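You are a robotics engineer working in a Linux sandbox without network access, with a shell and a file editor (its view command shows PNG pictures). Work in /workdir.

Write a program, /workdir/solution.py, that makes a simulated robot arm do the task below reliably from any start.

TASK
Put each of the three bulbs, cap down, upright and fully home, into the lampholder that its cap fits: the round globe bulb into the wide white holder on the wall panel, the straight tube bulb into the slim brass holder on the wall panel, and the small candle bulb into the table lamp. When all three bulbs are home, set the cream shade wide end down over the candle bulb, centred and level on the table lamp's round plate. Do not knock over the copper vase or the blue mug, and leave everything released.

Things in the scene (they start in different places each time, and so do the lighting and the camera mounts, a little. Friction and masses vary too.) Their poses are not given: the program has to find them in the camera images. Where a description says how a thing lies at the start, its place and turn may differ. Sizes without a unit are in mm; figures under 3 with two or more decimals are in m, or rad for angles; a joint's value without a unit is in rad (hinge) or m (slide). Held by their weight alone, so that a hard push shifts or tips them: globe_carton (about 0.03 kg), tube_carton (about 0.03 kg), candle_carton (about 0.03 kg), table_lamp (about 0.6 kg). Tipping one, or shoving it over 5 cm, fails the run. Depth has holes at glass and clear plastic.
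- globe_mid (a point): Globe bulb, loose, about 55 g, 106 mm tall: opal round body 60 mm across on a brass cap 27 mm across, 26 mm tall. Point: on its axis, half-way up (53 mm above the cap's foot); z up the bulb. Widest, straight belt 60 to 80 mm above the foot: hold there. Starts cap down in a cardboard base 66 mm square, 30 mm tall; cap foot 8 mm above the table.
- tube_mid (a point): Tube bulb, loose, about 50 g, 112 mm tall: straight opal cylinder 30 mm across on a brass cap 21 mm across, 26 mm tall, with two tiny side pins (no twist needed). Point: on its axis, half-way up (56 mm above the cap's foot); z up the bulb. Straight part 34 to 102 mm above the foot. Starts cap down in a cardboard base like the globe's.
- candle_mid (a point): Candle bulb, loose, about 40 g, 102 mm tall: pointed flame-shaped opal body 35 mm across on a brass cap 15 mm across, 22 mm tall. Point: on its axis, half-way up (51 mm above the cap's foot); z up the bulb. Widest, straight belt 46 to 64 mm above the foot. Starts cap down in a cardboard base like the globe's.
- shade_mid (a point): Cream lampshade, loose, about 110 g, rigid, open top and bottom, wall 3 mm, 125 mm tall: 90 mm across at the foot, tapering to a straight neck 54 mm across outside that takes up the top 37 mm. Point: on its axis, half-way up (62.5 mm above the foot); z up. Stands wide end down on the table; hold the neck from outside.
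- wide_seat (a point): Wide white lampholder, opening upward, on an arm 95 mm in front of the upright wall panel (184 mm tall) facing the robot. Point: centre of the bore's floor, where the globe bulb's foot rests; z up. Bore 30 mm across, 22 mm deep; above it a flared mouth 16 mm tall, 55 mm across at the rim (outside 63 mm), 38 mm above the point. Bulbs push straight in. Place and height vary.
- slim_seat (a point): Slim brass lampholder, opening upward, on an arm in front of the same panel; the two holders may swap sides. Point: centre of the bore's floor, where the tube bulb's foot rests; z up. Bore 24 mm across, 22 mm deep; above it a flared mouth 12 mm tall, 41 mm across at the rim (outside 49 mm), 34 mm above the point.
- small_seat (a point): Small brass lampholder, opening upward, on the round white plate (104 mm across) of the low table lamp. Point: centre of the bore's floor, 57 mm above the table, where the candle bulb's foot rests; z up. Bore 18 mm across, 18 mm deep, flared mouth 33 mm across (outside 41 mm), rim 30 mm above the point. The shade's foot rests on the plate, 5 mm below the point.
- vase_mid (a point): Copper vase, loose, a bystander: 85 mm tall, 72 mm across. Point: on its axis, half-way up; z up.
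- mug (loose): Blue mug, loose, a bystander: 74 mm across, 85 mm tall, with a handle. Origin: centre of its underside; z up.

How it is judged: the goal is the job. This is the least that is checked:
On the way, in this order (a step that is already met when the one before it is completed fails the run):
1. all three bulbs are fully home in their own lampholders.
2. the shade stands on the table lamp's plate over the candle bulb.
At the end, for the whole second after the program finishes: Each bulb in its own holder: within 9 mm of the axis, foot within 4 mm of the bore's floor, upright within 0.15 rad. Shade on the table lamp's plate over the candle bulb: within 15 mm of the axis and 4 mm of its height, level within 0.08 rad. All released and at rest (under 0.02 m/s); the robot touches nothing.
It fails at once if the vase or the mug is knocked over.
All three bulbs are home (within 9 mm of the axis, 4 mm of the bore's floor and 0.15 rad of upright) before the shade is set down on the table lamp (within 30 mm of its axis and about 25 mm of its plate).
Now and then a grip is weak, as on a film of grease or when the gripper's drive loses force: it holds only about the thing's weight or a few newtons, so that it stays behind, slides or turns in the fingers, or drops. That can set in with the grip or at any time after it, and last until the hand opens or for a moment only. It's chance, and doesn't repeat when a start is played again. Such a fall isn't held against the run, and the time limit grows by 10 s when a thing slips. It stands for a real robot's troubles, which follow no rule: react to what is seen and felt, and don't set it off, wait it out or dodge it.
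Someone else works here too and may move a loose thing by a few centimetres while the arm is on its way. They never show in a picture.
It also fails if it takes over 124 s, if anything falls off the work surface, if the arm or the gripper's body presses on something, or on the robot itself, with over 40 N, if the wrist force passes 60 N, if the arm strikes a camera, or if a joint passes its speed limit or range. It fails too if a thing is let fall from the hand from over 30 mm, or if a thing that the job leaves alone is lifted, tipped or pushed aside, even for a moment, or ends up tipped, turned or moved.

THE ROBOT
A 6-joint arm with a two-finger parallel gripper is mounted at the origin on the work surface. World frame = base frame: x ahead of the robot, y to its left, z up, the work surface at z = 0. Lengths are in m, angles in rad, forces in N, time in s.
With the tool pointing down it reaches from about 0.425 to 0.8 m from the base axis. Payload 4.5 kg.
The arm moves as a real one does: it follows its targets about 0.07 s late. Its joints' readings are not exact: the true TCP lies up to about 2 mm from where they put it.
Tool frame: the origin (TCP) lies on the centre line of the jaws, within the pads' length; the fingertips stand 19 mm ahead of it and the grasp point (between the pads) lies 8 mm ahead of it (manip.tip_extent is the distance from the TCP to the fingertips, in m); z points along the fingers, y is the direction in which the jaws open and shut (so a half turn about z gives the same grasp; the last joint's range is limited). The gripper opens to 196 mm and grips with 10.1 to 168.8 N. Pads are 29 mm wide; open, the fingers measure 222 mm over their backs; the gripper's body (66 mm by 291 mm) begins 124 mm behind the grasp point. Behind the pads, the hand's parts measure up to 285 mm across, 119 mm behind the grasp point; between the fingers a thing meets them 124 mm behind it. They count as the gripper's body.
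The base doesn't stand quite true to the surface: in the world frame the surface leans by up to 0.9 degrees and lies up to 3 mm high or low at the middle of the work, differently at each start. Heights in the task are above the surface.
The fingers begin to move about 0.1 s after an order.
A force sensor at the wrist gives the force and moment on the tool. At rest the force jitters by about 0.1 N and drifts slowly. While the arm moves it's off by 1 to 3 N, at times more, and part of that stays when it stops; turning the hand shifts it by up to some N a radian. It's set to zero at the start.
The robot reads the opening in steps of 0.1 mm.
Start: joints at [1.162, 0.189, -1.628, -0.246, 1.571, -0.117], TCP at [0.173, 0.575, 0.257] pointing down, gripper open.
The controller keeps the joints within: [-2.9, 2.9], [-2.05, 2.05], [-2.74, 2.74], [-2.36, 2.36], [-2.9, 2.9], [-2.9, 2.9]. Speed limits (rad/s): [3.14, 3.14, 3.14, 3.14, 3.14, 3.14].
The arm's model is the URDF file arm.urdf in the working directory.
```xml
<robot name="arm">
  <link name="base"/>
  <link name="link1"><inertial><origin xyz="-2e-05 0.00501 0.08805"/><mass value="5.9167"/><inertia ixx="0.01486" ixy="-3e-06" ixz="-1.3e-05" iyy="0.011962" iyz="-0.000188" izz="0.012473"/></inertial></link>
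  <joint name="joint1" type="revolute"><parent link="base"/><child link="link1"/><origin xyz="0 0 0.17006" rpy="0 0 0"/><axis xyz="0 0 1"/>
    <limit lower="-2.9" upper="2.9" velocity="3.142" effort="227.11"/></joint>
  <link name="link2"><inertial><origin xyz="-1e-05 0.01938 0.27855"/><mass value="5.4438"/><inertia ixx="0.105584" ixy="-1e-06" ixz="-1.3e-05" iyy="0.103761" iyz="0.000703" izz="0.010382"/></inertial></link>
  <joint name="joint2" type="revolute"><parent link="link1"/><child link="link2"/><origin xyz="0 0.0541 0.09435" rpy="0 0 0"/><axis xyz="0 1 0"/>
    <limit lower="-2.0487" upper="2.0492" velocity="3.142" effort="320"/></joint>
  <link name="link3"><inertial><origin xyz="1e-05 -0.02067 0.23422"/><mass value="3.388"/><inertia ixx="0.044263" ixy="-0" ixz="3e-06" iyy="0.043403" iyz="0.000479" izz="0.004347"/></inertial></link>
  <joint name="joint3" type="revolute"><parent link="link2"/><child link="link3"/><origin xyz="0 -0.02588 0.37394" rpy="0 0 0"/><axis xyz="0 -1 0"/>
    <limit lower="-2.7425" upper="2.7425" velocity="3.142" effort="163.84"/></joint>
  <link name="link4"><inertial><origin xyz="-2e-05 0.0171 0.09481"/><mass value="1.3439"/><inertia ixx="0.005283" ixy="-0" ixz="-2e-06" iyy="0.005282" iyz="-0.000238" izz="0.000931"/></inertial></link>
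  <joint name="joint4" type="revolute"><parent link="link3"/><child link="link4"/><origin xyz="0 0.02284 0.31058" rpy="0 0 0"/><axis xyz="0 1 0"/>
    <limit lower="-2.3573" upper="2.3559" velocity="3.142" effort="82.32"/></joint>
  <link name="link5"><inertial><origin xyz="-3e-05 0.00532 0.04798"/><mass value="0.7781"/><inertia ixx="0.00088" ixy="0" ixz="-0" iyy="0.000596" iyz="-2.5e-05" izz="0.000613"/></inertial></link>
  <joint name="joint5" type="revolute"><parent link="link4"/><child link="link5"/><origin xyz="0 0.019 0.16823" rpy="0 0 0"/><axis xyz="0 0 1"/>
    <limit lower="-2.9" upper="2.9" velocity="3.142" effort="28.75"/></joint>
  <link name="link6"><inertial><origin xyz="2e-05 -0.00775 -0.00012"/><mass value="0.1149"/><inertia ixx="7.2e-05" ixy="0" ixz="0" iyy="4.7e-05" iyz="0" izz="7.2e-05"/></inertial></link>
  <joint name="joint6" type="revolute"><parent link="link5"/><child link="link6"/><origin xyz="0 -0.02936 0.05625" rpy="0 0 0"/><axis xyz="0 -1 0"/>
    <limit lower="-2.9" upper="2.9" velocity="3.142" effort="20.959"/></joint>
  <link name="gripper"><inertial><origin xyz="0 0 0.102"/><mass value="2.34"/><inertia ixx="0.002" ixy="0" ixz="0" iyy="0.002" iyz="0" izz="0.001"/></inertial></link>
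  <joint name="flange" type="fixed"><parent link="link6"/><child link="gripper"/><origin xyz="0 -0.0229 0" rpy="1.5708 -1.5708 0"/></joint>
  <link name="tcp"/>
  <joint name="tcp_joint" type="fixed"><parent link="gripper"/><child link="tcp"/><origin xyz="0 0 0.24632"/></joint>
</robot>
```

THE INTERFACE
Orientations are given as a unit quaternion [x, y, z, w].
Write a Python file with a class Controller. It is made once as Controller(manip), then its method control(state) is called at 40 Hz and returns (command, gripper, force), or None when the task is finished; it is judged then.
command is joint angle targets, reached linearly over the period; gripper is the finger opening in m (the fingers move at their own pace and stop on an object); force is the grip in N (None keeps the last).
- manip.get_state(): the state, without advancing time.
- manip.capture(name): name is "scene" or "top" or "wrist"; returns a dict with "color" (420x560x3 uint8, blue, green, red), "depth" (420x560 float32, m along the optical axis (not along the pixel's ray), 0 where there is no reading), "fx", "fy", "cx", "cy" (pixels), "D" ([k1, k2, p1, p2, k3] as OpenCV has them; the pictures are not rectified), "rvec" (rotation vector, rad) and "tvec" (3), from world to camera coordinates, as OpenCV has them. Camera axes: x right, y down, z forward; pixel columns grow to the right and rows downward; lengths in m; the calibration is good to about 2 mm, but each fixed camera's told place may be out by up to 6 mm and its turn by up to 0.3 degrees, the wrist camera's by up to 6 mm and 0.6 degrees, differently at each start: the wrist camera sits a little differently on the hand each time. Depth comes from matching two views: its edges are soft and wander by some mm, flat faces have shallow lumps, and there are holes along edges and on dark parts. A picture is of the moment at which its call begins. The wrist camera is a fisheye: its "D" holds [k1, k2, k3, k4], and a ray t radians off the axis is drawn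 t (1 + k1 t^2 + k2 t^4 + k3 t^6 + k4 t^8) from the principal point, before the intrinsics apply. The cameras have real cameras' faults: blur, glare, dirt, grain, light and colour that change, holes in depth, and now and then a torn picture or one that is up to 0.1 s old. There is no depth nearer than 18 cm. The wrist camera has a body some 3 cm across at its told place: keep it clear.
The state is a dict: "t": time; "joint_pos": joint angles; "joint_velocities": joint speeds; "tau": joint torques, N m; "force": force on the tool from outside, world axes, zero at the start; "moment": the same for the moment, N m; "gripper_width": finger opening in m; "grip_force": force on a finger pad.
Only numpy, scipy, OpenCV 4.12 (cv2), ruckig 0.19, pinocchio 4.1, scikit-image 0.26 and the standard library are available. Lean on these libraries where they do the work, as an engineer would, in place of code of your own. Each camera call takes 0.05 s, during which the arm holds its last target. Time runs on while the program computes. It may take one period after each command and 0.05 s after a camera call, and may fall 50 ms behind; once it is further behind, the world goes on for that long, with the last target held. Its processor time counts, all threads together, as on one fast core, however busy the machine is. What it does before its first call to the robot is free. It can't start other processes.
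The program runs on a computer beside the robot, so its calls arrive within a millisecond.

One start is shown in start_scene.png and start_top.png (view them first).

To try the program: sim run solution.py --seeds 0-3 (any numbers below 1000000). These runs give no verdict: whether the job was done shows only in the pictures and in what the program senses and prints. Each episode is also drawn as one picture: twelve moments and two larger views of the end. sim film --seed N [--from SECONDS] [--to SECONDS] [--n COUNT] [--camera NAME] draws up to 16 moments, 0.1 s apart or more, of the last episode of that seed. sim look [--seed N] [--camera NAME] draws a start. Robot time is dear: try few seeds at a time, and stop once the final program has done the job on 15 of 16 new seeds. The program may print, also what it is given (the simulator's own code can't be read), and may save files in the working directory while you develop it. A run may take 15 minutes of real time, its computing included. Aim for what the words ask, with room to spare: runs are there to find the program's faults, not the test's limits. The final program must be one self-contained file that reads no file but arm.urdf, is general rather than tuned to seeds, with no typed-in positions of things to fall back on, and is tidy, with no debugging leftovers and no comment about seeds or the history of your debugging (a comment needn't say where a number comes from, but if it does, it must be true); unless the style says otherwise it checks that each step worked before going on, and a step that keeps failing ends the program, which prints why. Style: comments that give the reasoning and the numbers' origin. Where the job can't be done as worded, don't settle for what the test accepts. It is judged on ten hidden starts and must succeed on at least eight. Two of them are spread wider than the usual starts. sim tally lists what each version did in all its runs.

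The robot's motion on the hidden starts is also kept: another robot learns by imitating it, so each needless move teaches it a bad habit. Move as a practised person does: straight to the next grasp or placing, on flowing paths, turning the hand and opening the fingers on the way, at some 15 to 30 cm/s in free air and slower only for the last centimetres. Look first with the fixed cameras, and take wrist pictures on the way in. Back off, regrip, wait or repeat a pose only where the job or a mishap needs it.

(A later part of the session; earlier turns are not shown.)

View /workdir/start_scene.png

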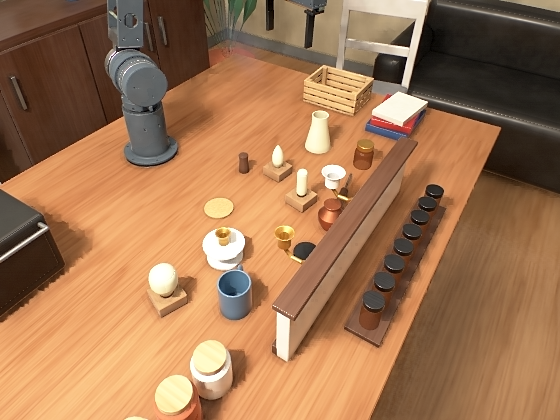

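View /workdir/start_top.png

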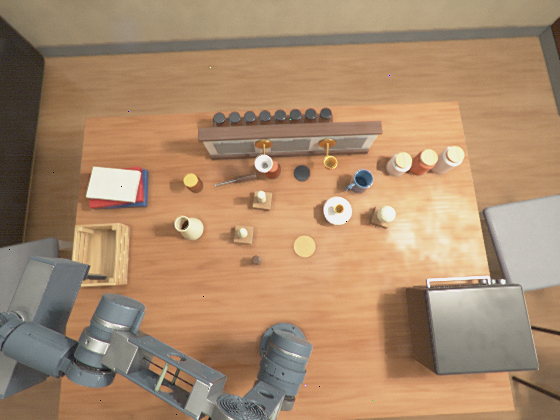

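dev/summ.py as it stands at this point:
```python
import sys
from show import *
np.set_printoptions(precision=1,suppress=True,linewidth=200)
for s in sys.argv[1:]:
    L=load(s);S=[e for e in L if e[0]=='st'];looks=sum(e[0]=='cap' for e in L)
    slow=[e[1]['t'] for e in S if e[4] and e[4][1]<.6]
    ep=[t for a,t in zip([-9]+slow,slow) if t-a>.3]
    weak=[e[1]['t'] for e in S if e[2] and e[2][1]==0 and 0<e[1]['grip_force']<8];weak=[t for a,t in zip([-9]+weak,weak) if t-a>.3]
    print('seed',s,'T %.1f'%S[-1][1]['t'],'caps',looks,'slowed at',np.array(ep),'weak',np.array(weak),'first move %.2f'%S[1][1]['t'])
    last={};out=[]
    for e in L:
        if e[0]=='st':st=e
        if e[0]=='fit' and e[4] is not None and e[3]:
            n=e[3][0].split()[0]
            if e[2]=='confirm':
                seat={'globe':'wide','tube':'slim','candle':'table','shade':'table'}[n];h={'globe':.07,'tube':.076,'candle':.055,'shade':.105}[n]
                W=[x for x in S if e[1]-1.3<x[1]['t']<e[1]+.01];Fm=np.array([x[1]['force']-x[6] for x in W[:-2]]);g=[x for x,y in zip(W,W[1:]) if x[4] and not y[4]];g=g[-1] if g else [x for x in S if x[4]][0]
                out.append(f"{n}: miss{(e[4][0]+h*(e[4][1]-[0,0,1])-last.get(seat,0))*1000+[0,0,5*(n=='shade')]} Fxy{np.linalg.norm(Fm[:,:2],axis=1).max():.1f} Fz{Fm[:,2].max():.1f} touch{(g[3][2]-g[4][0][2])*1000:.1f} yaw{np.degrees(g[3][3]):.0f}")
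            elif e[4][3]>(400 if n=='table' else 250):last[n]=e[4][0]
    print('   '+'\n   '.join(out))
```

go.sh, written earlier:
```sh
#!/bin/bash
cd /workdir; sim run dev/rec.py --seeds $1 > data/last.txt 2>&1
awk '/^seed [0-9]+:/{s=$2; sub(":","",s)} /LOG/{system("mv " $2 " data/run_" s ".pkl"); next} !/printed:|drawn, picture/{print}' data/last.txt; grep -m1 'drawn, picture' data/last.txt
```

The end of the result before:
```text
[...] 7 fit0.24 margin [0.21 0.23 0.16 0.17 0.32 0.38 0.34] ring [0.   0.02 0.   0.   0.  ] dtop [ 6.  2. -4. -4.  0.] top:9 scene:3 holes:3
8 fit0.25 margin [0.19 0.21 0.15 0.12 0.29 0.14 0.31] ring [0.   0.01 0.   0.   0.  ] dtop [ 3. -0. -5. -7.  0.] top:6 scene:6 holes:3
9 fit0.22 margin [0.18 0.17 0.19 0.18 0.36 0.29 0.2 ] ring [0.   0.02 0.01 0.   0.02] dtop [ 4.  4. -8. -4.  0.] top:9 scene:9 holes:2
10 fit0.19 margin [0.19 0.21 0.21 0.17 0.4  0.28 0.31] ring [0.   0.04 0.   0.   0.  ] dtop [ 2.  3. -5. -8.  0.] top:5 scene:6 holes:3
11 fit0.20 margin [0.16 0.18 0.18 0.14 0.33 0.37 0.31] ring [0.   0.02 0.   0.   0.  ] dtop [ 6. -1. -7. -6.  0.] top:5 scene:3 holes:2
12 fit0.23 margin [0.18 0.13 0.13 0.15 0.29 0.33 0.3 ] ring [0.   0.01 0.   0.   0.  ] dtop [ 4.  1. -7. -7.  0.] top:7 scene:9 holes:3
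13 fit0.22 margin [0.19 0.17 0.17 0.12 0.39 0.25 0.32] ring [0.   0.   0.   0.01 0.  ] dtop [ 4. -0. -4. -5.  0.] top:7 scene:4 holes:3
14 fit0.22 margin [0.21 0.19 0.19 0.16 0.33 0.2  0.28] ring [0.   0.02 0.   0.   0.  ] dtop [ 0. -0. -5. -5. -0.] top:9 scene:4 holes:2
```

```bash
cd /workdir && cp data/run_11.pkl data/run_n11.pkl; cp data/run_12.pkl data/run_n12.pkl; echo '{"thing":"globe","dist":0.09}' > dev/inj.json; dev/go.sh 11 inj; mv data/run_11.pkl data/run_d11.pkl; mv data/run_n11.pkl data/run_11.pkl; echo '{"thing":"shade","dist":0.09}' > dev/inj.json; dev/go.sh 12 inj;  mv data/run_12.pkl data/run_d12.pkl; mv data/run_n12.pkl data/run_12.pkl
```

```text
seed 11: ran (40.41 s, 1.03 s of it while the program computed)
  peaks (forces smoothed over 0.04 s; joint_speed as a share of its limit): {'wrist_N': 10.27, 'joint_speed': 0.42}
    INJECT 12.0 [ 0.528 -0.041  0.209  0.     0.   ]
    12.8 s, globe bulb: it has slipped out of the fingers
    17.5 s, globe bulb: it is nowhere to be seen
    21.2 s, globe bulb: it is nowhere to be seen
    25.0 s, globe bulb: it is nowhere to be seen
    30.9 s, globe bulb: it is nowhere to be seen
    38.9 s, globe bulb: it is nowhere to be seen
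    Stopped: the globe bulb was not in place after 6 tries (it is nowhere to be seen)
1 run
seed 11 drawn, picture: /workdir/pics/film_28_11.png
seed 12: ran (29.1 s, 0.3 s of it while the program computed)
  peaks (forces smoothed over 0.04 s; joint_speed as a share of its limit): {'wrist_N': 9.63, 'joint_speed': 0.31}
    4.4 s, candle bulb: the grip is weak
    INJECT 26.075 [ 0.456 -0.051  0.217  0.     0.   ]
    26.9 s, shade: it has slipped out of the fingers
    Stopped: there is no room for the hand, or no way there
1 run
seed 12 drawn, picture: /workdir/pics/film_29_12.png
```

View /workdir/pics/film_28_11.png

View /workdir/pics/film_29_12.png

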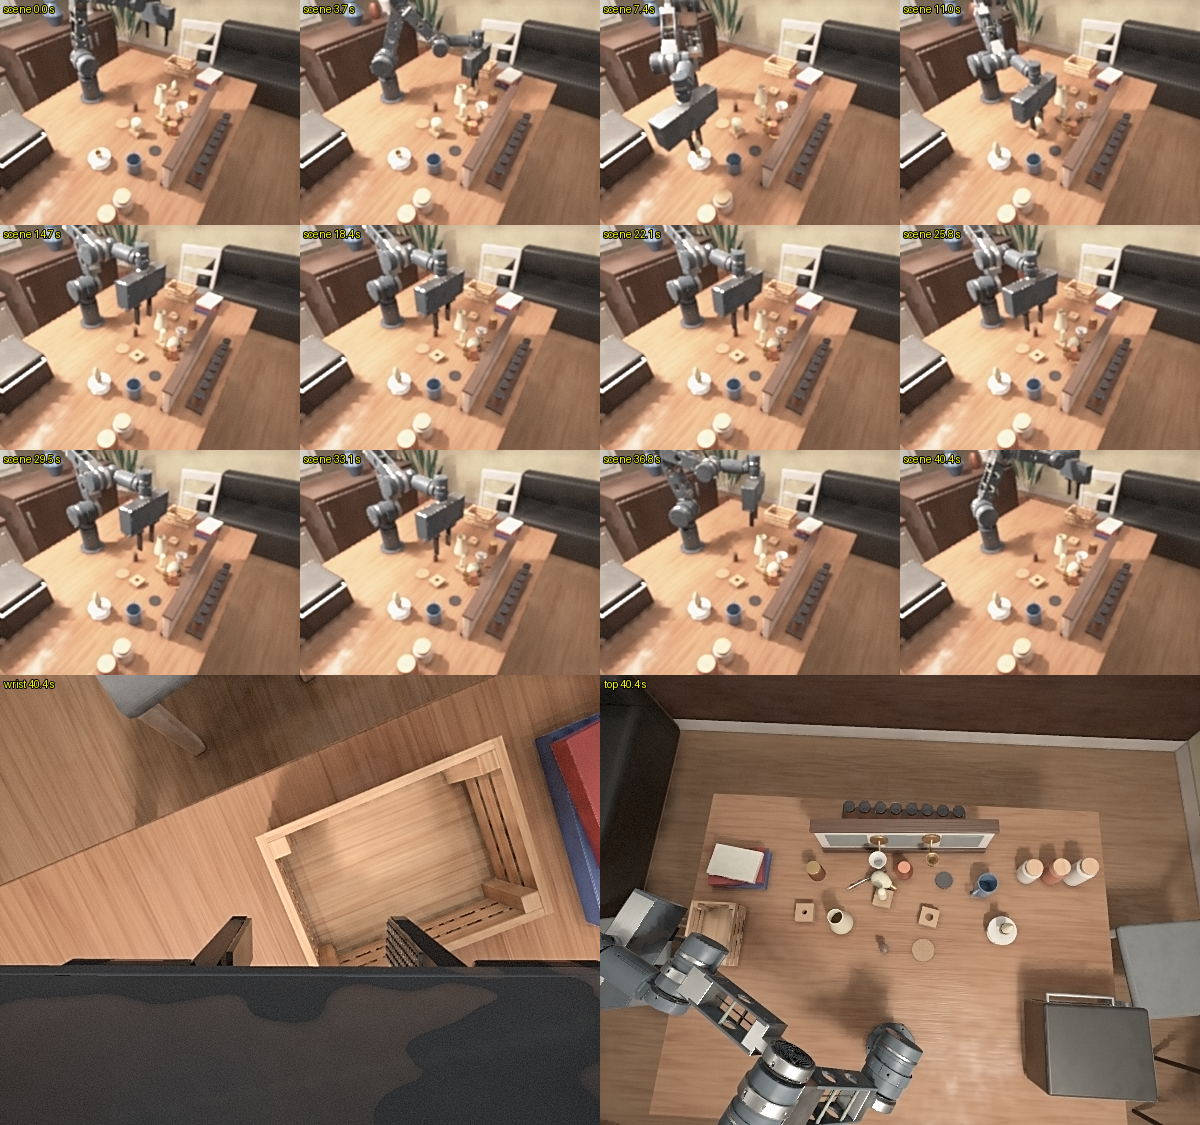

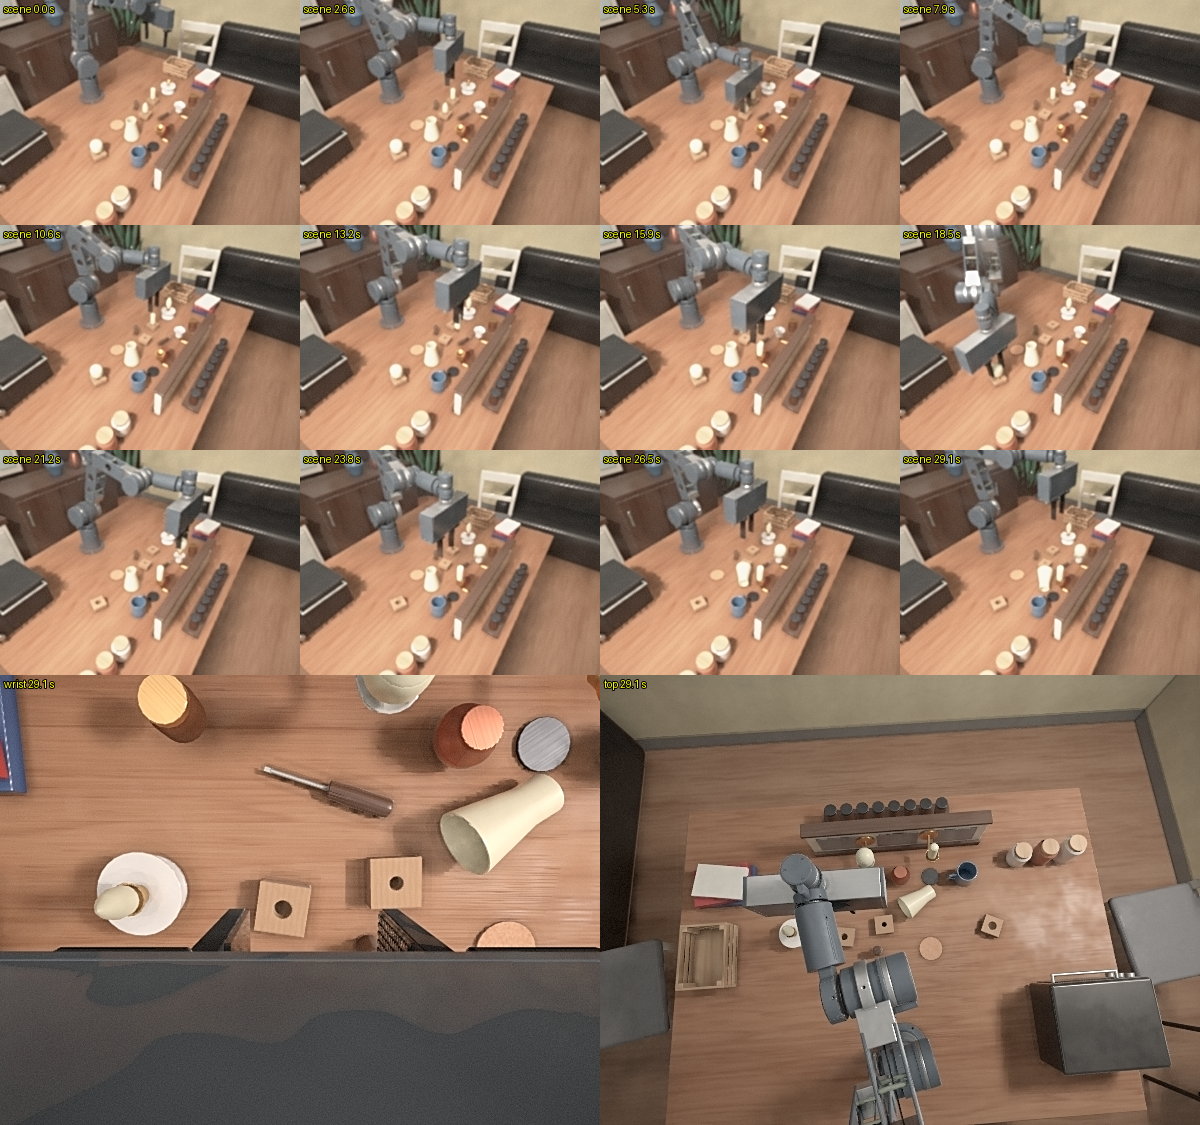

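```bash
cd /workdir/dev && cat show.py | head -40; cat rec.py; cat pics.py; cat t9.py; python3 summ.py 4 5 6 7 8 9 10 11 12 13 14 d12 2>&1 | grep seed; python3 show.py d11 12 18 | cut -c1-200 | head -60
```

```bash
cd /workdir/dev && python3 pics.py d11:12.9,14.5,16,17.4; python3 show.py d12 3.6 6.5 2 | cut -c1-220 | head -70
```

```text
import sys,pickle
from common import *
def load(s):
    f=open(f'/workdir/data/run_{s}.pkl','rb');L=[]
    while True:
        try:L.append(pickle.load(f))
        except Exception:return L
        if L[-1][0]=='cap' and L[-1][2]['depth'].dtype==np.uint16: L[-1][2]['depth']=L[-1][2]['depth'].astype(np.float32)/20000
if __name__=='__main__':
    np.set_printoptions(precision=1,suppress=True,linewidth=200)
    L=load(sys.argv[1]);t0,t1=(float(sys.argv[2]),float(sys.argv[3])) if len(sys.argv)>2 else (0,0)
    every=int(sys.argv[4]) if len(sys.argv)>4 else 1
    pp=None;k=0
    for e in L:
        if e[0]=='fit' and (t1==0 or t0<=e[1]<=t1):
            r=e[4];print('%.2f'%e[1],e[2],e[3],'%.0fms'%(e[5]*1000),'floor',np.array(e[6])*1000,None if r is None else (str(r[0]*1000),str(r[1][:2]*100),str(np.sqrt(np.diag(r[2]))*1000),int(r[3])))
        if e[0]=='st':
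            st=e[1];T=fk(st['joint_pos']);p=e[7].T@(T.translation+.008*T.rotation[:,2])
            v=0 if pp is None else np.linalg.norm(p-pp[0])/(st['t']-pp[1]);pp=(p,st['t']);k+=1
            if t0<=st['t']<=t1 and t1 and k%every==0:
                print('  %.3f'%st['t'],p*1000,'v%3.0f'%(v*1000),'togo',None if e[4] is None else (e[4][0][:3]-p)*1000,'pace',None if e[4] is None else '%.2f'%e[4][1],'F',st['force']-e[6],'w%.1f'%(st['gripper_width']*1000),'g%.1f'%st['grip_force'],'yaw%.0f pit%.0f'%tuple(np.degrees(e[3][3:])),'%.0fms'%(e[5]*1000))
# development wrapper: runs solution.py, records what it senses
import pickle, os, time, numpy as np
S={'__name__':'solution'}
exec(compile(open('/workdir/solution.py').read(),'solution.py','exec'),S)
class M:
    def __init__(s,m,f): s.m=m; s.f=f; s.tip_extent=m.tip_extent
    def get_state(s): return s.m.get_state()
    def capture(s,n):
        st=s.m.get_state(); c=s.m.capture(n); d=dict(c); d['color']=c['color'][::2,::2].copy(); d['depth']=(np.minimum(c['depth'],3.2)*20000+.5).astype(np.uint16)
        pickle.dump(('cap',n,d,st),s.f); return c
_fit=S['fit_shape']; CUR={}
def fit(shape,*a,**k):
    t=time.process_time(); r=_fit(shape,*a,**k)
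    c=CUR['c']; import sys
    f=sys._getframe(2);who=f.f_code.co_name
    if who.startswith('fit_'): who=f.f_back.f_code.co_name
    if who=='fit_anyhow': return r
    name=[th.name for th in c.things if th.shape is shape]
    pickle.dump(('fit',c.state['t'],who,name,None if r is None else tuple(r),time.process_time()-t,list(c.floors[-1:])),CUR['f']); return r
S['fit_shape']=fit
_any=S['WristView'].fit_anyhow
def anyhow(v,shape,cl,ch):
    r=_any(v,shape,cl,ch);c=CUR['c']
    pickle.dump(('fit',c.state['t'],'anyhow',[str(cl.mean(0).round(3)),len(cl)],None if r is None else tuple(r),0,list(c.floors[-1:])),CUR['f']); return r
S['WristView'].fit_anyhow=anyhow
class Controller:
    def __init__(s,m):
        s.name=f'/workdir/data/r_{int(time.time())%100000}_{os.getpid()}.pkl'
        s.f=open(s.name,'wb'); s.c=S['Controller'](M(m,s.f)); CUR.update(c=s.c,f=s.f); print('LOG',s.name)
    def control(s,st):
        t=time.process_time(); r=s.c.control(st); mv=getattr(s.c,'move',None)
        pickle.dump(('st',st,r,getattr(s.c,'pose',None),None if mv is None else (mv.goal,mv.pace),time.process_time()-t,getattr(s.c,'force_zero',None),s.c.arm.table.rotation.copy()),s.f); s.f.flush()
        return r
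import sys
from show import *
def pics(s,ts):
    L=load(s);caps=[e for e in L if e[0]=='cap' and e[1]=='wrist'];ims=[]
    for t in ts:
        e=min(caps,key=lambda e:abs(e[3]['t']+.05-t));c=e[2];P=cloud(c,True)
        im=np.vstack([cv2.resize(c['color'],(560,420))[60:290,110:450],cmap(P[...,2],-.02,.3,c['depth']>0)[60:290,110:450]]);cv2.putText(im,'%s %.2f'%(s,e[3]['t']+.05),(3,15),0,.5,(255,255,255));ims.append(im)
    while len(ims)%5: ims.append(ims[0]*0)
    return np.vstack([np.hstack(ims[i:i+5]) for i in range(0,len(ims),5)])
if __name__=='__main__':
    cv2.imwrite('../pics/t.png',np.vstack([pics(a.split(':')[0],[float(x) for x in a.split(':')[1].split(',')]) for a in sys.argv[1:]]))
from t7 import *
for seed,name,ts in (('d7','candle',(7.14,8.52,26.32,26.63)),('d10','tube',(7.2,24,29.4)),('d5','tube',(14.57,15.92)),('d5','globe',(1.66,8.17)),('d5','tube',(10,)),('d5','candle',(30.82,)),('d5','shade',(36.52,)),('d6','tube',(12.18,13.31)),('d7','tube',(26.27,))):
    c,view,L=boot(seed);th=getattr(c,name)
    for t in ts:
        v=view(t);ch=c.chart(th,*([c.candle] if name=='shade' else []))
        for cl in clusters(ch.grown(.01,lift=.01).above(v.points),80):
            f=v.fit_anyhow(th.shape,cl,ch.grown(.005));print(seed,name,t,cl.mean(0)*1000,len(cl),f and (f.pos*1000,f.axis,f.support))
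seed 4 T 31.2 caps 35 slowed at [] weak [] first move 0.54
seed 5 T 37.4 caps 52 slowed at [ 7.2 13.  17.9] weak [32.9] first move 0.33
seed 6 T 26.5 caps 38 slowed at [11.7 13.8 15.2 16.8] weak [19.3] first move 0.40
seed 7 T 26.6 caps 39 slowed at [ 3.9  6.6  9.2 11.6 13.2] weak [13.1] first move 0.42
seed 8 T 28.0 caps 36 slowed at [19.9] weak [23.4] first move 0.59
seed 9 T 28.4 caps 36 slowed at [20.1] weak [] first move 0.40
seed 10 T 30.4 caps 90 slowed at [ 5.6 12.3 27. ] weak [28.7] first move 0.40
seed 11 T 28.8 caps 35 slowed at [] weak [] first move 0.40
seed 12 T 29.6 caps 35 slowed at [] weak [] first move 0.51
seed 13 T 28.6 caps 35 slowed at [] weak [] first move 0.45
seed 14 T 26.0 caps 35 slowed at [] weak [] first move 0.59
seed d12 T 27.7 caps 40 slowed at [ 4.4 26.9] weak [4.3 5.5] first move 0.42
  12.000 [515.4 -57.  195.9] v272 togo [111.3 138.  -19.4] pace 1.00 F [-0.4  1.4  0. ] w59.3 g22.0 yaw0 pit0 0ms
  12.025 [518.9 -52.7 199.7] v271 togo [107.8 133.6 -23.2] pace 1.00 F [-0.6  1.5  1.8] w59.3 g22.0 yaw0 pit0 0ms
  12.050 [522.5 -48.3 203.4] v270 togo [104.3 129.2 -26.9] pace 1.00 F [-1.8  0.6 -0.2] w59.3 g22.0 yaw0 pit0 0ms
12.07 check_grip ['globe bulb'] 8ms floor [-6.4] ('[ -0.3   0.2 -70.3]', '[0.2 0. ]', '[0.9 0.4 0.3]', 1093)
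12.07 track ['wide holder'] 8ms floor [-6.4] ('[637.6  80.3 114.8]', '[0. 0.]', '[0.4 0.4 0.3]', 1377)
  12.075 [526.  -43.8 207. ] v271 togo [111.5 123.8 -28.4] pace 1.00 F [-1.7 -3.1 -0.5] w59.3 g22.0 yaw0 pit0 37ms
  12.150 [537.4 -30.3 218. ] v277 togo [100.1 110.3 -39.4] pace 1.00 F [-1.5  0.6  4.4] w64.2 g0.0 yaw0 pit0 0ms
12.18 check_grip ['globe bulb'] 12ms floor [-6.4] ('[  3.    3.  -86.9]', '[-0.9 -0. ]', '[0.8 0.4 0.3]', 1161)
12.18 track ['wide holder'] 12ms floor [-6.4] ('[637.5  80.3 114.8]', '[-0.  0.]', '[0.4 0.4 0.3]', 1096)
  12.175 [540.3 -26.9 220.6] v206 togo [ 94.9 104.2 -25.2] pace 1.00 F [-7.5 -6.2 -3.6] w67.0 g0.0 yaw0 pit0 64ms
  12.250 [552.4 -12.2 230.6] v287 togo [ 82.7  89.5 -35.3] pace 1.00 F [-2.4  0.3  1.3] w70.5 g0.0 yaw0 pit0 0ms
12.28 check_grip ['globe bulb'] 8ms floor [-6.4] ('[   3.8    1.9 -104.6]', '[-1.7 -0. ]', '[0.8 0.4 0.3]', 1111)
12.28 track ['wide holder'] 12ms floor [-6.4] ('[637.9  80.4 114.9]', '[-0. -0.]', '[0.4 0.4 0.3]', 1073)
  12.275 [556.1  -8.6 233.1] v229 togo [ 79.   86.9 -20.1] pace 1.00 F [-10.3  -8.2  -2.5] w70.8 g0.0 yaw0 pit0 56ms
  12.350 [571.9   6.2 243. ] v318 togo [ 63.1  72.1 -29.9] pace 1.00 F [-2.6 -0.   2. ] w71.2 g0.0 yaw0 pit0 1ms
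  12.375 [576.2   9.8 245.6] v247 togo [ 58.9  68.5 -32.5] pace 1.00 F [-5.6 -5.  -2.8] w71.2 g0.0 yaw0 pit0 0ms
  12.400 [581.4  14.5 248.9] v310 togo [ 53.7  63.8 -35.8] pace 1.00 F [-0.1 -1.6 -1.9] w71.2 g0.0 yaw0 pit0 1ms
  12.425 [586.8  19.6 252.8] v334 togo [ 48.3  58.7 -39.7] pace 1.00 F [ 0.6 -0.5 -1.1] w71.2 g0.0 yaw0 pit0 0ms
  12.450 [592.   24.6 257. ] v336 togo [ 43.1  53.7 -44. ] pace 1.00 F [ 0.   0.4 -0.6] w71.2 g0.0 yaw0 pit0 0ms
12.47 check_grip ['globe bulb'] 0ms floor [-6.4] None
12.47 track ['wide holder'] 12ms floor [-6.4] ('[637.  80. 115.]', '[0. 0.]', '[0.4 0.4 0.3]', 685)
  12.475 [596.9  29.6 261.6] v333 togo [ 37.9  48.7 -48.5] pace 1.00 F [-2.6 -3.7 -2.7] w69.7 g0.0 yaw0 pit0 55ms
  12.550 [609.7  44.5 276.2] v327 togo [ 25.1  33.8 -63.1] pace 1.00 F [-3.3 -0.   4.1] w57.5 g0.0 yaw0 pit0 0ms
12.57 check_grip ['globe bulb'] 4ms floor [-6.3] None
12.57 track ['wide holder'] 12ms floor [-6.3] ('[636.9  80.4 114.8]', '[ 0. -0.]', '[0.4 0.4 0.3]', 587)
  12.575 [612.6  47.9 279.6] v224 togo [ 21.9  30.6 -66.6] pace 1.00 F [-3.4 -6.4 -3.3] w52.4 g0.0 yaw0 pit0 59ms
  12.650 [622.   60.4 290.6] v256 togo [ 12.5  18.  -77.6] pace 1.00 F [-1.3  2.9  2.4] w36.4 g0.0 yaw0 pit0 0ms
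12.68 check_grip ['globe bulb'] 4ms floor [-6.4] None
12.68 track ['wide holder'] 8ms floor [-6.4] ('[636.8  80.6 114.9]', '[-0. -0.]', '[0.4 0.4 0.3]', 522)
  12.675 [624.3  63.1 292.8] v163 togo [ 10.1  15.5 -79.7] pace 1.00 F [-2.6 -3.3  0.5] w31.0 g0.0 yaw0 pit0 52ms
  12.750 [630.2  71.3 295.4] v140 togo [  4.1   7.3 -82.4] pace 1.00 F [0.7 1.9 1.2] w14.3 g0.0 yaw0 pit0 0ms
12.78 check_grip ['globe bulb'] 8ms floor [-6.3] None
12.78 track ['wide holder'] 8ms floor [-6.3] ('[636.8  80.7 114.8]', '[0. 0.]', '[0.4 0.4 0.3]', 491)
  12.775 [631.3  72.9 294.9] v 77 togo [  3.    5.8 -81.8] pace 1.00 F [-0.3 -0.8  3.8] w8.9 g0.0 yaw0 pit0 56ms
  12.850 [633.4  76.8 289. ] v 99 togo [  0.8   1.9 -75.9] pace 0.78 F [ 0.5  1.8 -1.7] w1.8 g0.0 yaw0 pit0 0ms
  12.875 [633.6  77.4 287. ] v 85 togo [  0.6   1.3 -73.9] pace 0.55 F [-0.3  1.2  1.8] w1.0 g0.0 yaw0 pit0 0ms
  12.900 [634.   77.8 284.6] v 98 togo [  0.3   0.9 -71.5] pace 0.33 F [-0.5  0.1  0.4] w0.6 g0.0 yaw0 pit0 0ms
  12.925 [634.1  78.1 282.1] v101 togo [  0.2   0.6 -69. ] pace 0.10 F [-0.4  0.4 -1.5] w0.4 g0.0 yaw0 pit0 1ms
  12.950 [634.   78.3 279.8] v 90 togo [  0.3   0.4 -66.7] pace 0.00 F [-0.2 -0.2 -2.5] w0.4 g0.0 yaw0 pit0 0ms
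  12.975 [633.8  78.3 278.1] v 69 togo None pace None F [ 0.1  0.2 -3.1] w0.4 g0.0 yaw0 pit0 0ms
  13.000 [633.6  78.4 277.1] v 43 togo None pace None F [-0.9 -0.3 -2.5] w0.4 g0.0 yaw0 pit0 0ms
  13.025 [633.6  78.4 276.6] v 19 togo None pace None F [-0.3 -0.1 -1.8] w0.4 g0.0 yaw0 pit0 0ms
  13.050 [633.7  78.4 276.6] v  4 togo None pace None F [ 0.  -0.1 -1.1] w0.4 g0.0 yaw0 pit0 0ms
  13.075 [633.8  78.4 276.7] v  9 togo None pace None F [-0.4  0.   0.3] w0.4 g0.0 yaw0 pit0 0ms
  13.100 [633.9  78.4 276.8] v  5 togo None pace None F [-0.   0.1  0.2] w2.1 g0.0 yaw0 pit0 0ms
  13.125 [634.   78.4 276.8] v  2 togo None pace None F [-0.4  0.4  0.2] w5.2 g0.0 yaw0 pit0 0ms
  13.150 [634.   78.4 276.8] v  1 togo None pace None F [-0.1  0.3  0. ] w9.4 g0.0 yaw0 pit0 0ms
  13.175 [634.   78.5 276.8] v  1 togo None pace None F [-0.2  0.4 -0.1] w14.2 g0.0 yaw0 pit0 0ms
  13.200 [634.   78.5 276.8] v  1 togo None pace None F [-0.2  0.5 -0.2] w19.2 g0.0 yaw0 pit0 0ms
  13.225 [634.   78.5 276.8] v  1 togo None pace None F [-0.3  0.4 -0.3] w24.6 g0.0 yaw0 pit0 0ms
  13.250 [634.   78.5 276.8] v  1 togo None pace None F [-0.6  0.4 -0. ] w29.9 g0.0 yaw0 pit0 0ms
  13.275 [634.   78.5 276.8] v  1 togo None pace None F [-0.3  0.3 -0.1] w35.3 g0.0 yaw0 pit0 0ms
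  13.300 [634.   78.6 276.8] v  1 togo None pace None F [-0.4  0.4 -0. ] w40.8 g0.0 yaw0 pit0 0ms
  13.325 [634.   78.6 276.8] v  1 togo None pace None F [ 0.1  0.4 -0.4] w46.3 g0.0 yaw0 pit0 0ms
  13.350 [634.   78.6 276.8] v  1 togo None pace None F [-0.3  0.3 -0.4] w51.9 g0.0 yaw0 pit0 0ms
  13.375 [634.   78.6 276.8] v  1 togo None pace None F [-0.2  0.3 -0.3] w57.4 g0.0 yaw0 pit0 0ms
  13.400 [634.   78.6 276.8] v  1 togo None pace None F [-0.2  0.5 -0.4] w63.0 g0.0 yaw0 pit0 0ms
  13.425 [634.   78.6 276.8] v  0 togo None pace None F [-0.1  0.4 -0.3] w68.5 g0.0 yaw0 pit0 0ms
13.45 anyhow ['[0.583 0.03  0.032]', 82] 0ms floor [-6.3] None
  13.450 [634.   78.7 276.8] v  1 togo [-177.7 -116.7  -49.6] pace 1.00 F [-0.3  0.6 -0.4] w74.1 g0.0 yaw0 pit0 210ms
Traceback (most recent call last):
  File "/workdir/dev/show.py", line 21, in <module>
    print('  %.3f'%st['t'],p*1000,'v%3.0f'%(v*1000),'togo',None if e[4] is None else (e[4][0][:3]-p)*1000,'pace',None if e[4] is None else '%.2f'%e[4][1],'F',st['force']-e[6],'w%.1f'%(st['gripper_width']*1000),'g%.1f'%st['grip_force'],'yaw%.0f pit%.0f'%tuple(np.degrees(e[3][3:])),'%.0fms'%(e[5]*1000))
    ~~~~~^^^^^^^^^^^^^^^^^^^^^^^^^^^^^^^^^^^^^^^^^^^^^^^^^^^^^^^^^^^^^^^^^^^^^^^^^^^^^^^^^^^^^^^^^^^^^^^^^^^^^^^^^^^^^^^^^^^^^^^^^^^^^^^^^^^^^^^^^^^^^^^^^^^^^^^^^^^^^^^^^^^^^^^^^^^^^^^^^^^^^^^^^^^^^^^^^^^^^^^^^^^^^^^^^^^^^^^^^^^^^^^^^^^^^^^^^^^^^^^^^^^^^^^^^^^^^^^^^^^^^^^^^^^^^^^^^^^^^^^^^^^^^^^^^^^^^
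BrokenPipeError: [Errno 32] Broken pipe
```

```text
  3.625 [435.7  38.2  95.9] v130 togo [ -0.2   0.5 -33.3] pace 1.00 F [-0.3 -0.6 -0.5] w69.0 g0.0 yaw0 pit0 0ms
  3.675 [435.7  38.2  89.5] v127 togo [ -0.1   0.5 -26.9] pace 1.00 F [0.6 0.1 0.2] w69.0 g0.0 yaw0 pit0 0ms
  3.725 [435.7  38.2  83.4] v119 togo [ -0.1   0.5 -20.8] pace 1.00 F [-0.3 -0.2 -0.9] w69.0 g0.0 yaw0 pit0 0ms
  3.775 [435.6  38.2  77.9] v106 togo [ -0.    0.5 -15.4] pace 1.00 F [-1.2  0.2 -0.3] w69.0 g0.0 yaw0 pit0 0ms
  3.825 [435.5  38.2  73.2] v 90 togo [  0.1   0.5 -10.7] pace 1.00 F [-1.3  1.  -1.6] w69.0 g0.0 yaw0 pit0 0ms
  3.875 [435.5  38.2  69.5] v 71 togo [ 0.1  0.5 -6.9] pace 1.00 F [-0.   1.2 -1.6] w69.0 g0.0 yaw0 pit0 0ms
  3.925 [435.4  38.2  66.7] v 51 togo [ 0.1  0.5 -4.1] pace 1.00 F [-0.7  1.7 -1.4] w69.0 g0.0 yaw0 pit0 0ms
  3.975 [435.5  38.2  64.8] v 34 togo [ 0.1  0.4 -2.2] pace 1.00 F [ 0.2  0.8 -0.4] w64.2 g0.0 yaw0 pit0 0ms
  4.025 [435.5  38.3  63.7] v 19 togo [ 0.   0.3 -1.1] pace 1.00 F [-0.4  1.3 -0.4] w55.3 g0.0 yaw0 pit0 0ms
  4.075 [435.6  38.4  63.2] v  8 togo None pace None F [-0.7  1.2 -0.2] w45.0 g0.0 yaw0 pit0 0ms
  4.125 [435.7  38.4  63.1] v  2 togo [-12.2 322.6  49.1] pace 1.00 F [-0.4  0.3 -0. ] w34.3 g17.2 yaw0 pit0 35ms
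  4.175 [435.7  38.4  63. ] v  1 togo [-12.3 322.6  49.1] pace 1.00 F [-0.7  0.5  0.8] w34.3 g22.0 yaw0 pit0 0ms
  4.225 [435.7  38.5  63. ] v  0 togo [-12.3 322.6  49.1] pace 1.00 F [-0.5  0.3  0.6] w34.3 g22.0 yaw0 pit0 0ms
  4.275 [435.6  38.5  63. ] v  6 togo [-12.1 322.6  49.1] pace 1.00 F [-0.2  0.5  0.7] w34.3 g22.0 yaw0 pit0 0ms
  4.325 [435.   38.6  63.4] v 17 togo [-11.5 322.4  48.8] pace 1.00 F [-0.3  1.5 -2.2] w34.4 g12.1 yaw0 pit0 1ms
  4.375 [434.6  38.7  64.9] v 37 togo [-11.1 322.3  47.3] pace 0.78 F [-0.2  1.2 -2.1] w34.6 g1.9 yaw0 pit0 0ms
  4.425 [434.7  38.7  67.7] v 63 togo [-11.2 322.4  44.4] pace 0.33 F [-0.5  0.8 -0.8] w34.6 g0.9 yaw0 pit0 2ms
  4.475 [435.1  38.6  70.9] v 62 togo [-11.6 322.4  41.2] pace 0.00 F [-0.4  0.9  1.3] w34.6 g0.8 yaw0 pit0 0ms
  4.525 [435.5  38.6  73. ] v 35 togo None pace None F [-0.1  0.7  1.5] w34.6 g0.8 yaw0 pit0 0ms
4.58 check_grip ['candle bulb'] 8ms floor [-0.2] ('[ -1.6   0.2 -66.3]', '[ 0.8 -0. ]', '[0.5 0.4 1.1]', 328)
  4.575 [435.7  38.6  73.6] v  8 togo None pace None F [-0.3  0.8  0.7] w34.6 g0.8 yaw0 pit0 42ms
  4.675 [435.5  38.6  73.6] v  1 togo None pace None F [-0.8  1.2 -0.4] w34.6 g0.8 yaw0 pit0 0ms
  4.725 [435.5  38.6  73.6] v  0 togo None pace None F [-0.8  0.9 -0.3] w34.6 g0.8 yaw0 pit0 0ms
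  4.775 [435.5  38.6  73.6] v  1 togo None pace None F [-0.6  1.1 -0.2] w39.3 g0.0 yaw0 pit0 0ms
4.83 track ['candle bulb'] 16ms floor [-0.1] ('[434.1  38.4   7.5]', '[ 0. -0.]', '[0.4 0.4 0.4]', 349)
  4.825 [435.5  38.6  73.6] v  0 togo [ -0.8  -0.  -11.2] pace 1.00 F [-0.5  0.7  0.1] w48.3 g0.0 yaw0 pit0 54ms
  4.925 [435.5  38.6  73.6] v  0 togo [ -0.8  -0.  -11.2] pace 1.00 F [-0.6  1.1 -0.2] w57.7 g0.0 yaw0 pit0 1ms
  4.975 [435.5  38.6  73.6] v  0 togo [ -0.8  -0.  -11.2] pace 1.00 F [-0.6  1.1 -0.1] w58.6 g0.0 yaw0 pit0 0ms
  5.025 [435.6  38.6  73.6] v  4 togo [ -0.9  -0.  -11.3] pace 1.00 F [-0.8  1.2 -0.2] w58.9 g0.0 yaw0 pit0 0ms
  5.075 [436.   38.6  73.5] v 10 togo [ -1.3  -0.  -11.1] pace 1.00 F [-0.2  0.6  0.4] w59.0 g0.0 yaw0 pit0 0ms
  5.125 [436.1  38.6  72.6] v 22 togo [ -1.5  -0.  -10.2] pace 1.00 F [-0.6  0.3  0.3] w59.0 g0.0 yaw0 pit0 0ms
  5.175 [435.9  38.6  71. ] v 33 togo [-1.2 -0.  -8.7] pace 1.00 F [-0.5  1.9  0.4] w59.0 g0.0 yaw0 pit0 0ms
  5.225 [435.6  38.6  69.2] v 38 togo [-0.9 -0.1 -6.9] pace 1.00 F [-0.7  1.2  0.2] w59.0 g0.0 yaw0 pit0 0ms
  5.275 [435.3  38.6  67.4] v 37 togo [-0.6 -0.1 -5. ] pace 1.00 F [0.2 0.9 0.1] w59.0 g0.0 yaw0 pit0 0ms
  5.325 [435.   38.7  65.6] v 34 togo [-0.3 -0.1 -3.3] pace 1.00 F [-0.6  1.1 -0.3] w59.0 g0.0 yaw0 pit0 0ms
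  5.375 [434.8  38.7  64.1] v 28 togo [-0.1 -0.1 -1.8] pace 1.00 F [-0.3  1.1 -0.4] w59.0 g0.0 yaw0 pit0 0ms
  5.425 [434.7  38.6  63.1] v 19 togo [-0.  -0.1 -0.7] pace 1.00 F [-0.7  0.9 -0.8] w54.2 g0.0 yaw0 pit0 0ms
  5.475 [434.6  38.6  62.5] v  9 togo None pace None F [-0.9  0.6 -0. ] w45.3 g0.0 yaw0 pit0 0ms
  5.525 [434.6  38.6  62.3] v  2 togo None pace None F [-0.2  1.1  0. ] w35.0 g0.3 yaw0 pit0 0ms
  5.575 [434.7  38.6  62.3] v  1 togo [-11.2 322.4  49.5] pace 1.00 F [-0.1  0.6 -0.1] w34.3 g22.0 yaw0 pit0 0ms
  5.625 [434.7  38.6  62.3] v  0 togo [-11.2 322.4  49.5] pace 1.00 F [-0.1  0.8 -0.3] w34.3 g22.0 yaw0 pit0 0ms
  5.675 [434.7  38.6  62.3] v  1 togo [-11.2 322.4  49.5] pace 1.00 F [ 0.2  0.6 -0.5] w34.3 g22.0 yaw0 pit0 1ms
  5.725 [434.2  38.6  62.5] v 13 togo [-10.7 322.4  49.4] pace 1.00 F [-0.5  0.7 -1.4] w34.3 g22.0 yaw0 pit0 1ms
  5.775 [433.7  38.6  63.5] v 27 togo [-10.3 322.4  48.4] pace 1.00 F [-0.3  1.2 -1.5] w34.3 g22.0 yaw0 pit0 0ms
  5.825 [433.7  38.6  65.8] v 53 togo [-10.2 322.4  46. ] pace 1.00 F [ 0.1  0.8 -1.2] w34.3 g22.0 yaw0 pit0 0ms
  5.875 [433.7  38.6  69.4] v 79 togo [-10.3 322.4  42.4] pace 1.00 F [ 0.6  0.4 -1.1] w34.3 g22.0 yaw0 pit0 0ms
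5.92 check_grip ['candle bulb'] 8ms floor [-0.2] ('[ -2.   -0.  -55.1]', '[ 2.4 -0. ]', '[0.5 0.4 1.3]', 290)
5.92 track ['table lamp'] 4ms floor [-0.2] None
  5.925 [433.7  38.6  74.5] v109 togo [-10.3 322.5  37.3] pace 1.00 F [ 1.5  1.8 -3.5] w34.3 g22.0 yaw0 pit0 44ms
  6.025 [434.2  38.7  88.5] v130 togo [-10.8 322.4  23.3] pace 1.00 F [-0.1 -0.6 -5.9] w34.3 g22.0 yaw0 pit0 1ms
  6.075 [433.8  40.1  97.6] v194 togo [-10.3 321.   14.3] pace 1.00 F [-1.4 -1.1 -0.6] w34.3 g22.0 yaw0 pit0 0ms
  6.125 [434.   42.7 107.6] v212 togo [-10.5 318.3   4.2] pace 1.00 F [-1.4 -2.6  1.5] w34.3 g22.0 yaw0 pit0 1ms
  6.175 [434.1  46.9 117.7] v219 togo [-10.7 314.1  -5.9] pace 1.00 F [-1.  -0.5  1.6] w34.3 g22.0 yaw0 pit0 0ms
  6.225 [434.1  52.7 127.3] v229 togo [-10.6 308.3 -15.5] pace 1.00 F [-2.1  0.2  0.9] w34.3 g22.0 yaw0 pit0 0ms
  6.275 [433.9  60.2 136.6] v241 togo [-10.4 300.8 -24.7] pace 1.00 F [-2.1 -0.3  0.4] w34.3 g22.0 yaw0 pit0 0ms
  6.325 [433.6  69.2 145.2] v253 togo [-10.2 291.8 -33.4] pace 1.00 F [-1.2 -2.2 -0.8] w34.3 g22.0 yaw0 pit0 0ms
  6.375 [433.3  79.4 153.2] v262 togo [ -9.9 281.6 -41.4] pace 1.00 F [ 0.2 -0.7 -1.1] w34.3 g22.0 yaw0 pit0 0ms
  6.425 [432.9  90.4 160.8] v267 togo [ -9.4 270.7 -49. ] pace 1.00 F [-0.5 -1.  -2.1] w34.3 g22.0 yaw0 pit0 0ms
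  6.475 [432.5 101.6 168.1] v269 togo [ -9.  259.4 -56.3] pace 1.00 F [ 2.5  1.4 -0.7] w34.3 g22.0 yaw0 pit0 0ms
```

View /workdir/pics/t.png

```bash
cd /workdir/dev && python3 show.py d11 | grep -E "anyhow|swap" | cut -c1-200 | head -40;  python3 show.py d12 | grep -E "anyhow|swap" | cut -c1-200
```

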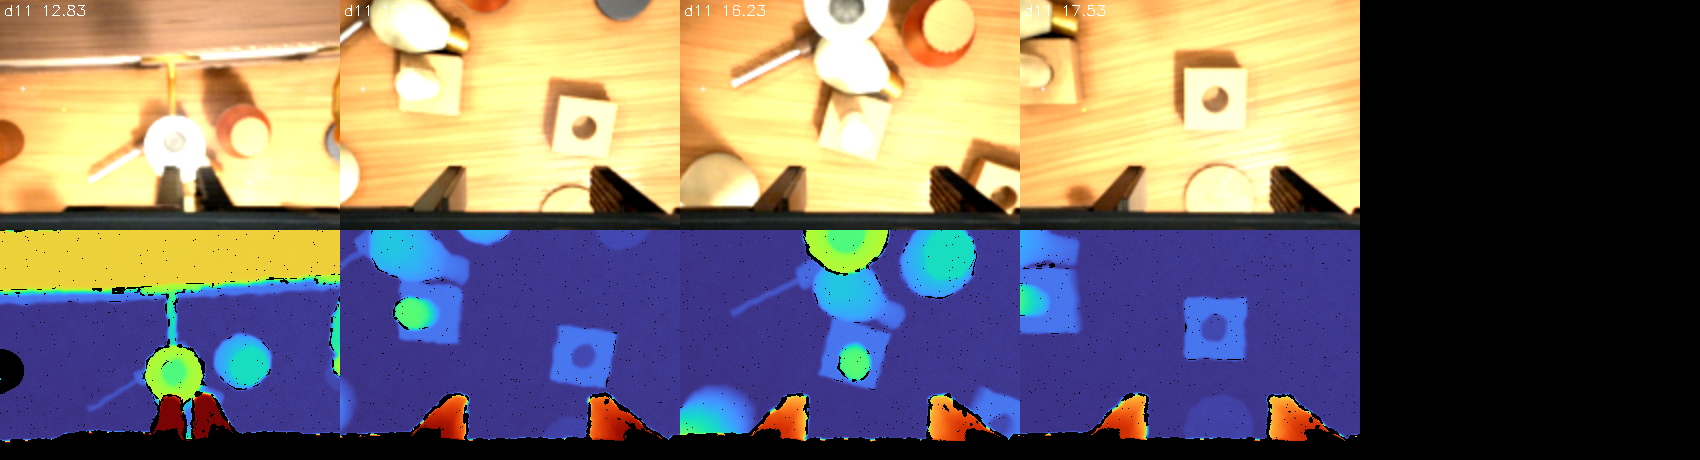

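```text
13.45 anyhow ['[0.583 0.03  0.032]', 82] 0ms floor [-6.3] None
14.95 anyhow ['[ 0.449 -0.099  0.03 ]', 152] 0ms floor [-6.5] None
14.95 anyhow ['[0.585 0.057 0.05 ]', 627] 0ms floor [-6.5] None
14.95 anyhow ['[0.583 0.172 0.013]', 84] 0ms floor [-6.5] None
16.18 anyhow ['[0.585 0.06  0.051]', 522] 0ms floor [-6.4] None
17.48 anyhow ['[ 0.449 -0.099  0.028]', 164] 0ms floor [-6.6] None
17.48 anyhow ['[0.585 0.054 0.049]', 848] 0ms floor [-6.6] None
17.48 anyhow ['[0.583 0.17  0.014]', 100] 0ms floor [-6.6] None
17.65 anyhow ['[ 0.449 -0.1    0.028]', 160] 0ms floor [-6.5] None
17.65 anyhow ['[0.585 0.054 0.048]', 847] 0ms floor [-6.5] None
17.65 anyhow ['[0.582 0.171 0.014]', 99] 0ms floor [-6.5] None
18.60 anyhow ['[ 0.449 -0.099  0.028]', 186] 0ms floor [-6.5] None
18.60 anyhow ['[0.585 0.056 0.05 ]', 732] 0ms floor [-6.5] None
18.60 anyhow ['[0.582 0.171 0.014]', 89] 0ms floor [-6.5] None
19.85 anyhow ['[0.585 0.06  0.051]', 509] 0ms floor [-6.4] None
19.85 anyhow ['[0.582 0.171 0.014]', 84] 0ms floor [-6.4] None
21.18 anyhow ['[ 0.449 -0.1    0.029]', 157] 0ms floor [-6.5] None
21.18 anyhow ['[0.585 0.054 0.049]', 849] 0ms floor [-6.5] None
21.18 anyhow ['[0.583 0.17  0.014]', 97] 0ms floor [-6.5] None
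21.45 anyhow ['[ 0.449 -0.1    0.029]', 159] 0ms floor [-6.6] None
21.45 anyhow ['[0.585 0.054 0.048]', 843] 0ms floor [-6.6] None
21.45 anyhow ['[0.582 0.173 0.014]', 102] 0ms floor [-6.6] None
22.41 anyhow ['[ 0.449 -0.099  0.033]', 172] 0ms floor [-6.5] None
22.41 anyhow ['[0.585 0.056 0.049]', 734] 0ms floor [-6.5] None
22.41 anyhow ['[0.583 0.17  0.014]', 96] 0ms floor [-6.5] None
23.68 anyhow ['[0.585 0.06  0.051]', 521] 0ms floor [-6.4] None
24.98 anyhow ['[ 0.449 -0.1    0.028]', 167] 0ms floor [-6.6] None
24.98 anyhow ['[0.585 0.054 0.049]', 841] 0ms floor [-6.6] None
24.98 anyhow ['[0.582 0.172 0.014]', 108] 0ms floor [-6.6] None
25.26 anyhow ['[ 0.449 -0.099  0.029]', 161] 0ms floor [-6.5] None
25.26 anyhow ['[0.585 0.054 0.048]', 854] 0ms floor [-6.5] None
25.26 anyhow ['[0.582 0.173 0.014]', 102] 0ms floor [-6.5] None
26.34 anyhow ['[ 0.449 -0.099  0.03 ]', 174] 0ms floor [-6.5] None
26.34 anyhow ['[0.585 0.056 0.05 ]', 737] 0ms floor [-6.5] None
26.34 anyhow ['[0.582 0.172 0.014]', 95] 0ms floor [-6.5] None
27.51 anyhow ['[ 0.449 -0.1    0.029]', 159] 0ms floor [-6.5] None
27.51 anyhow ['[0.585 0.054 0.049]', 842] 0ms floor [-6.5] None
27.51 anyhow ['[0.584 0.17  0.014]', 103] 0ms floor [-6.5] None
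28.81 anyhow ['[0.585 0.06  0.051]', 512] 0ms floor [-6.4] None
28.81 anyhow ['[0.582 0.172 0.014]', 85] 0ms floor [-6.4] None
27.45 anyhow ['[ 0.516 -0.081  0.059]', 1023] 0ms floor [0.2] ('[485.9 -37.4  44.1]', '[ 49.9 -85.4]', '[0.5 0.6 0.4]', 1077)
27.70 anyhow ['[ 0.514 -0.085  0.059]', 982] 0ms floor [0.2] ('[485.4 -38.6  43.7]', '[ 50.4 -85.2]', '[0.5 0.6 0.4]', 1054)
```

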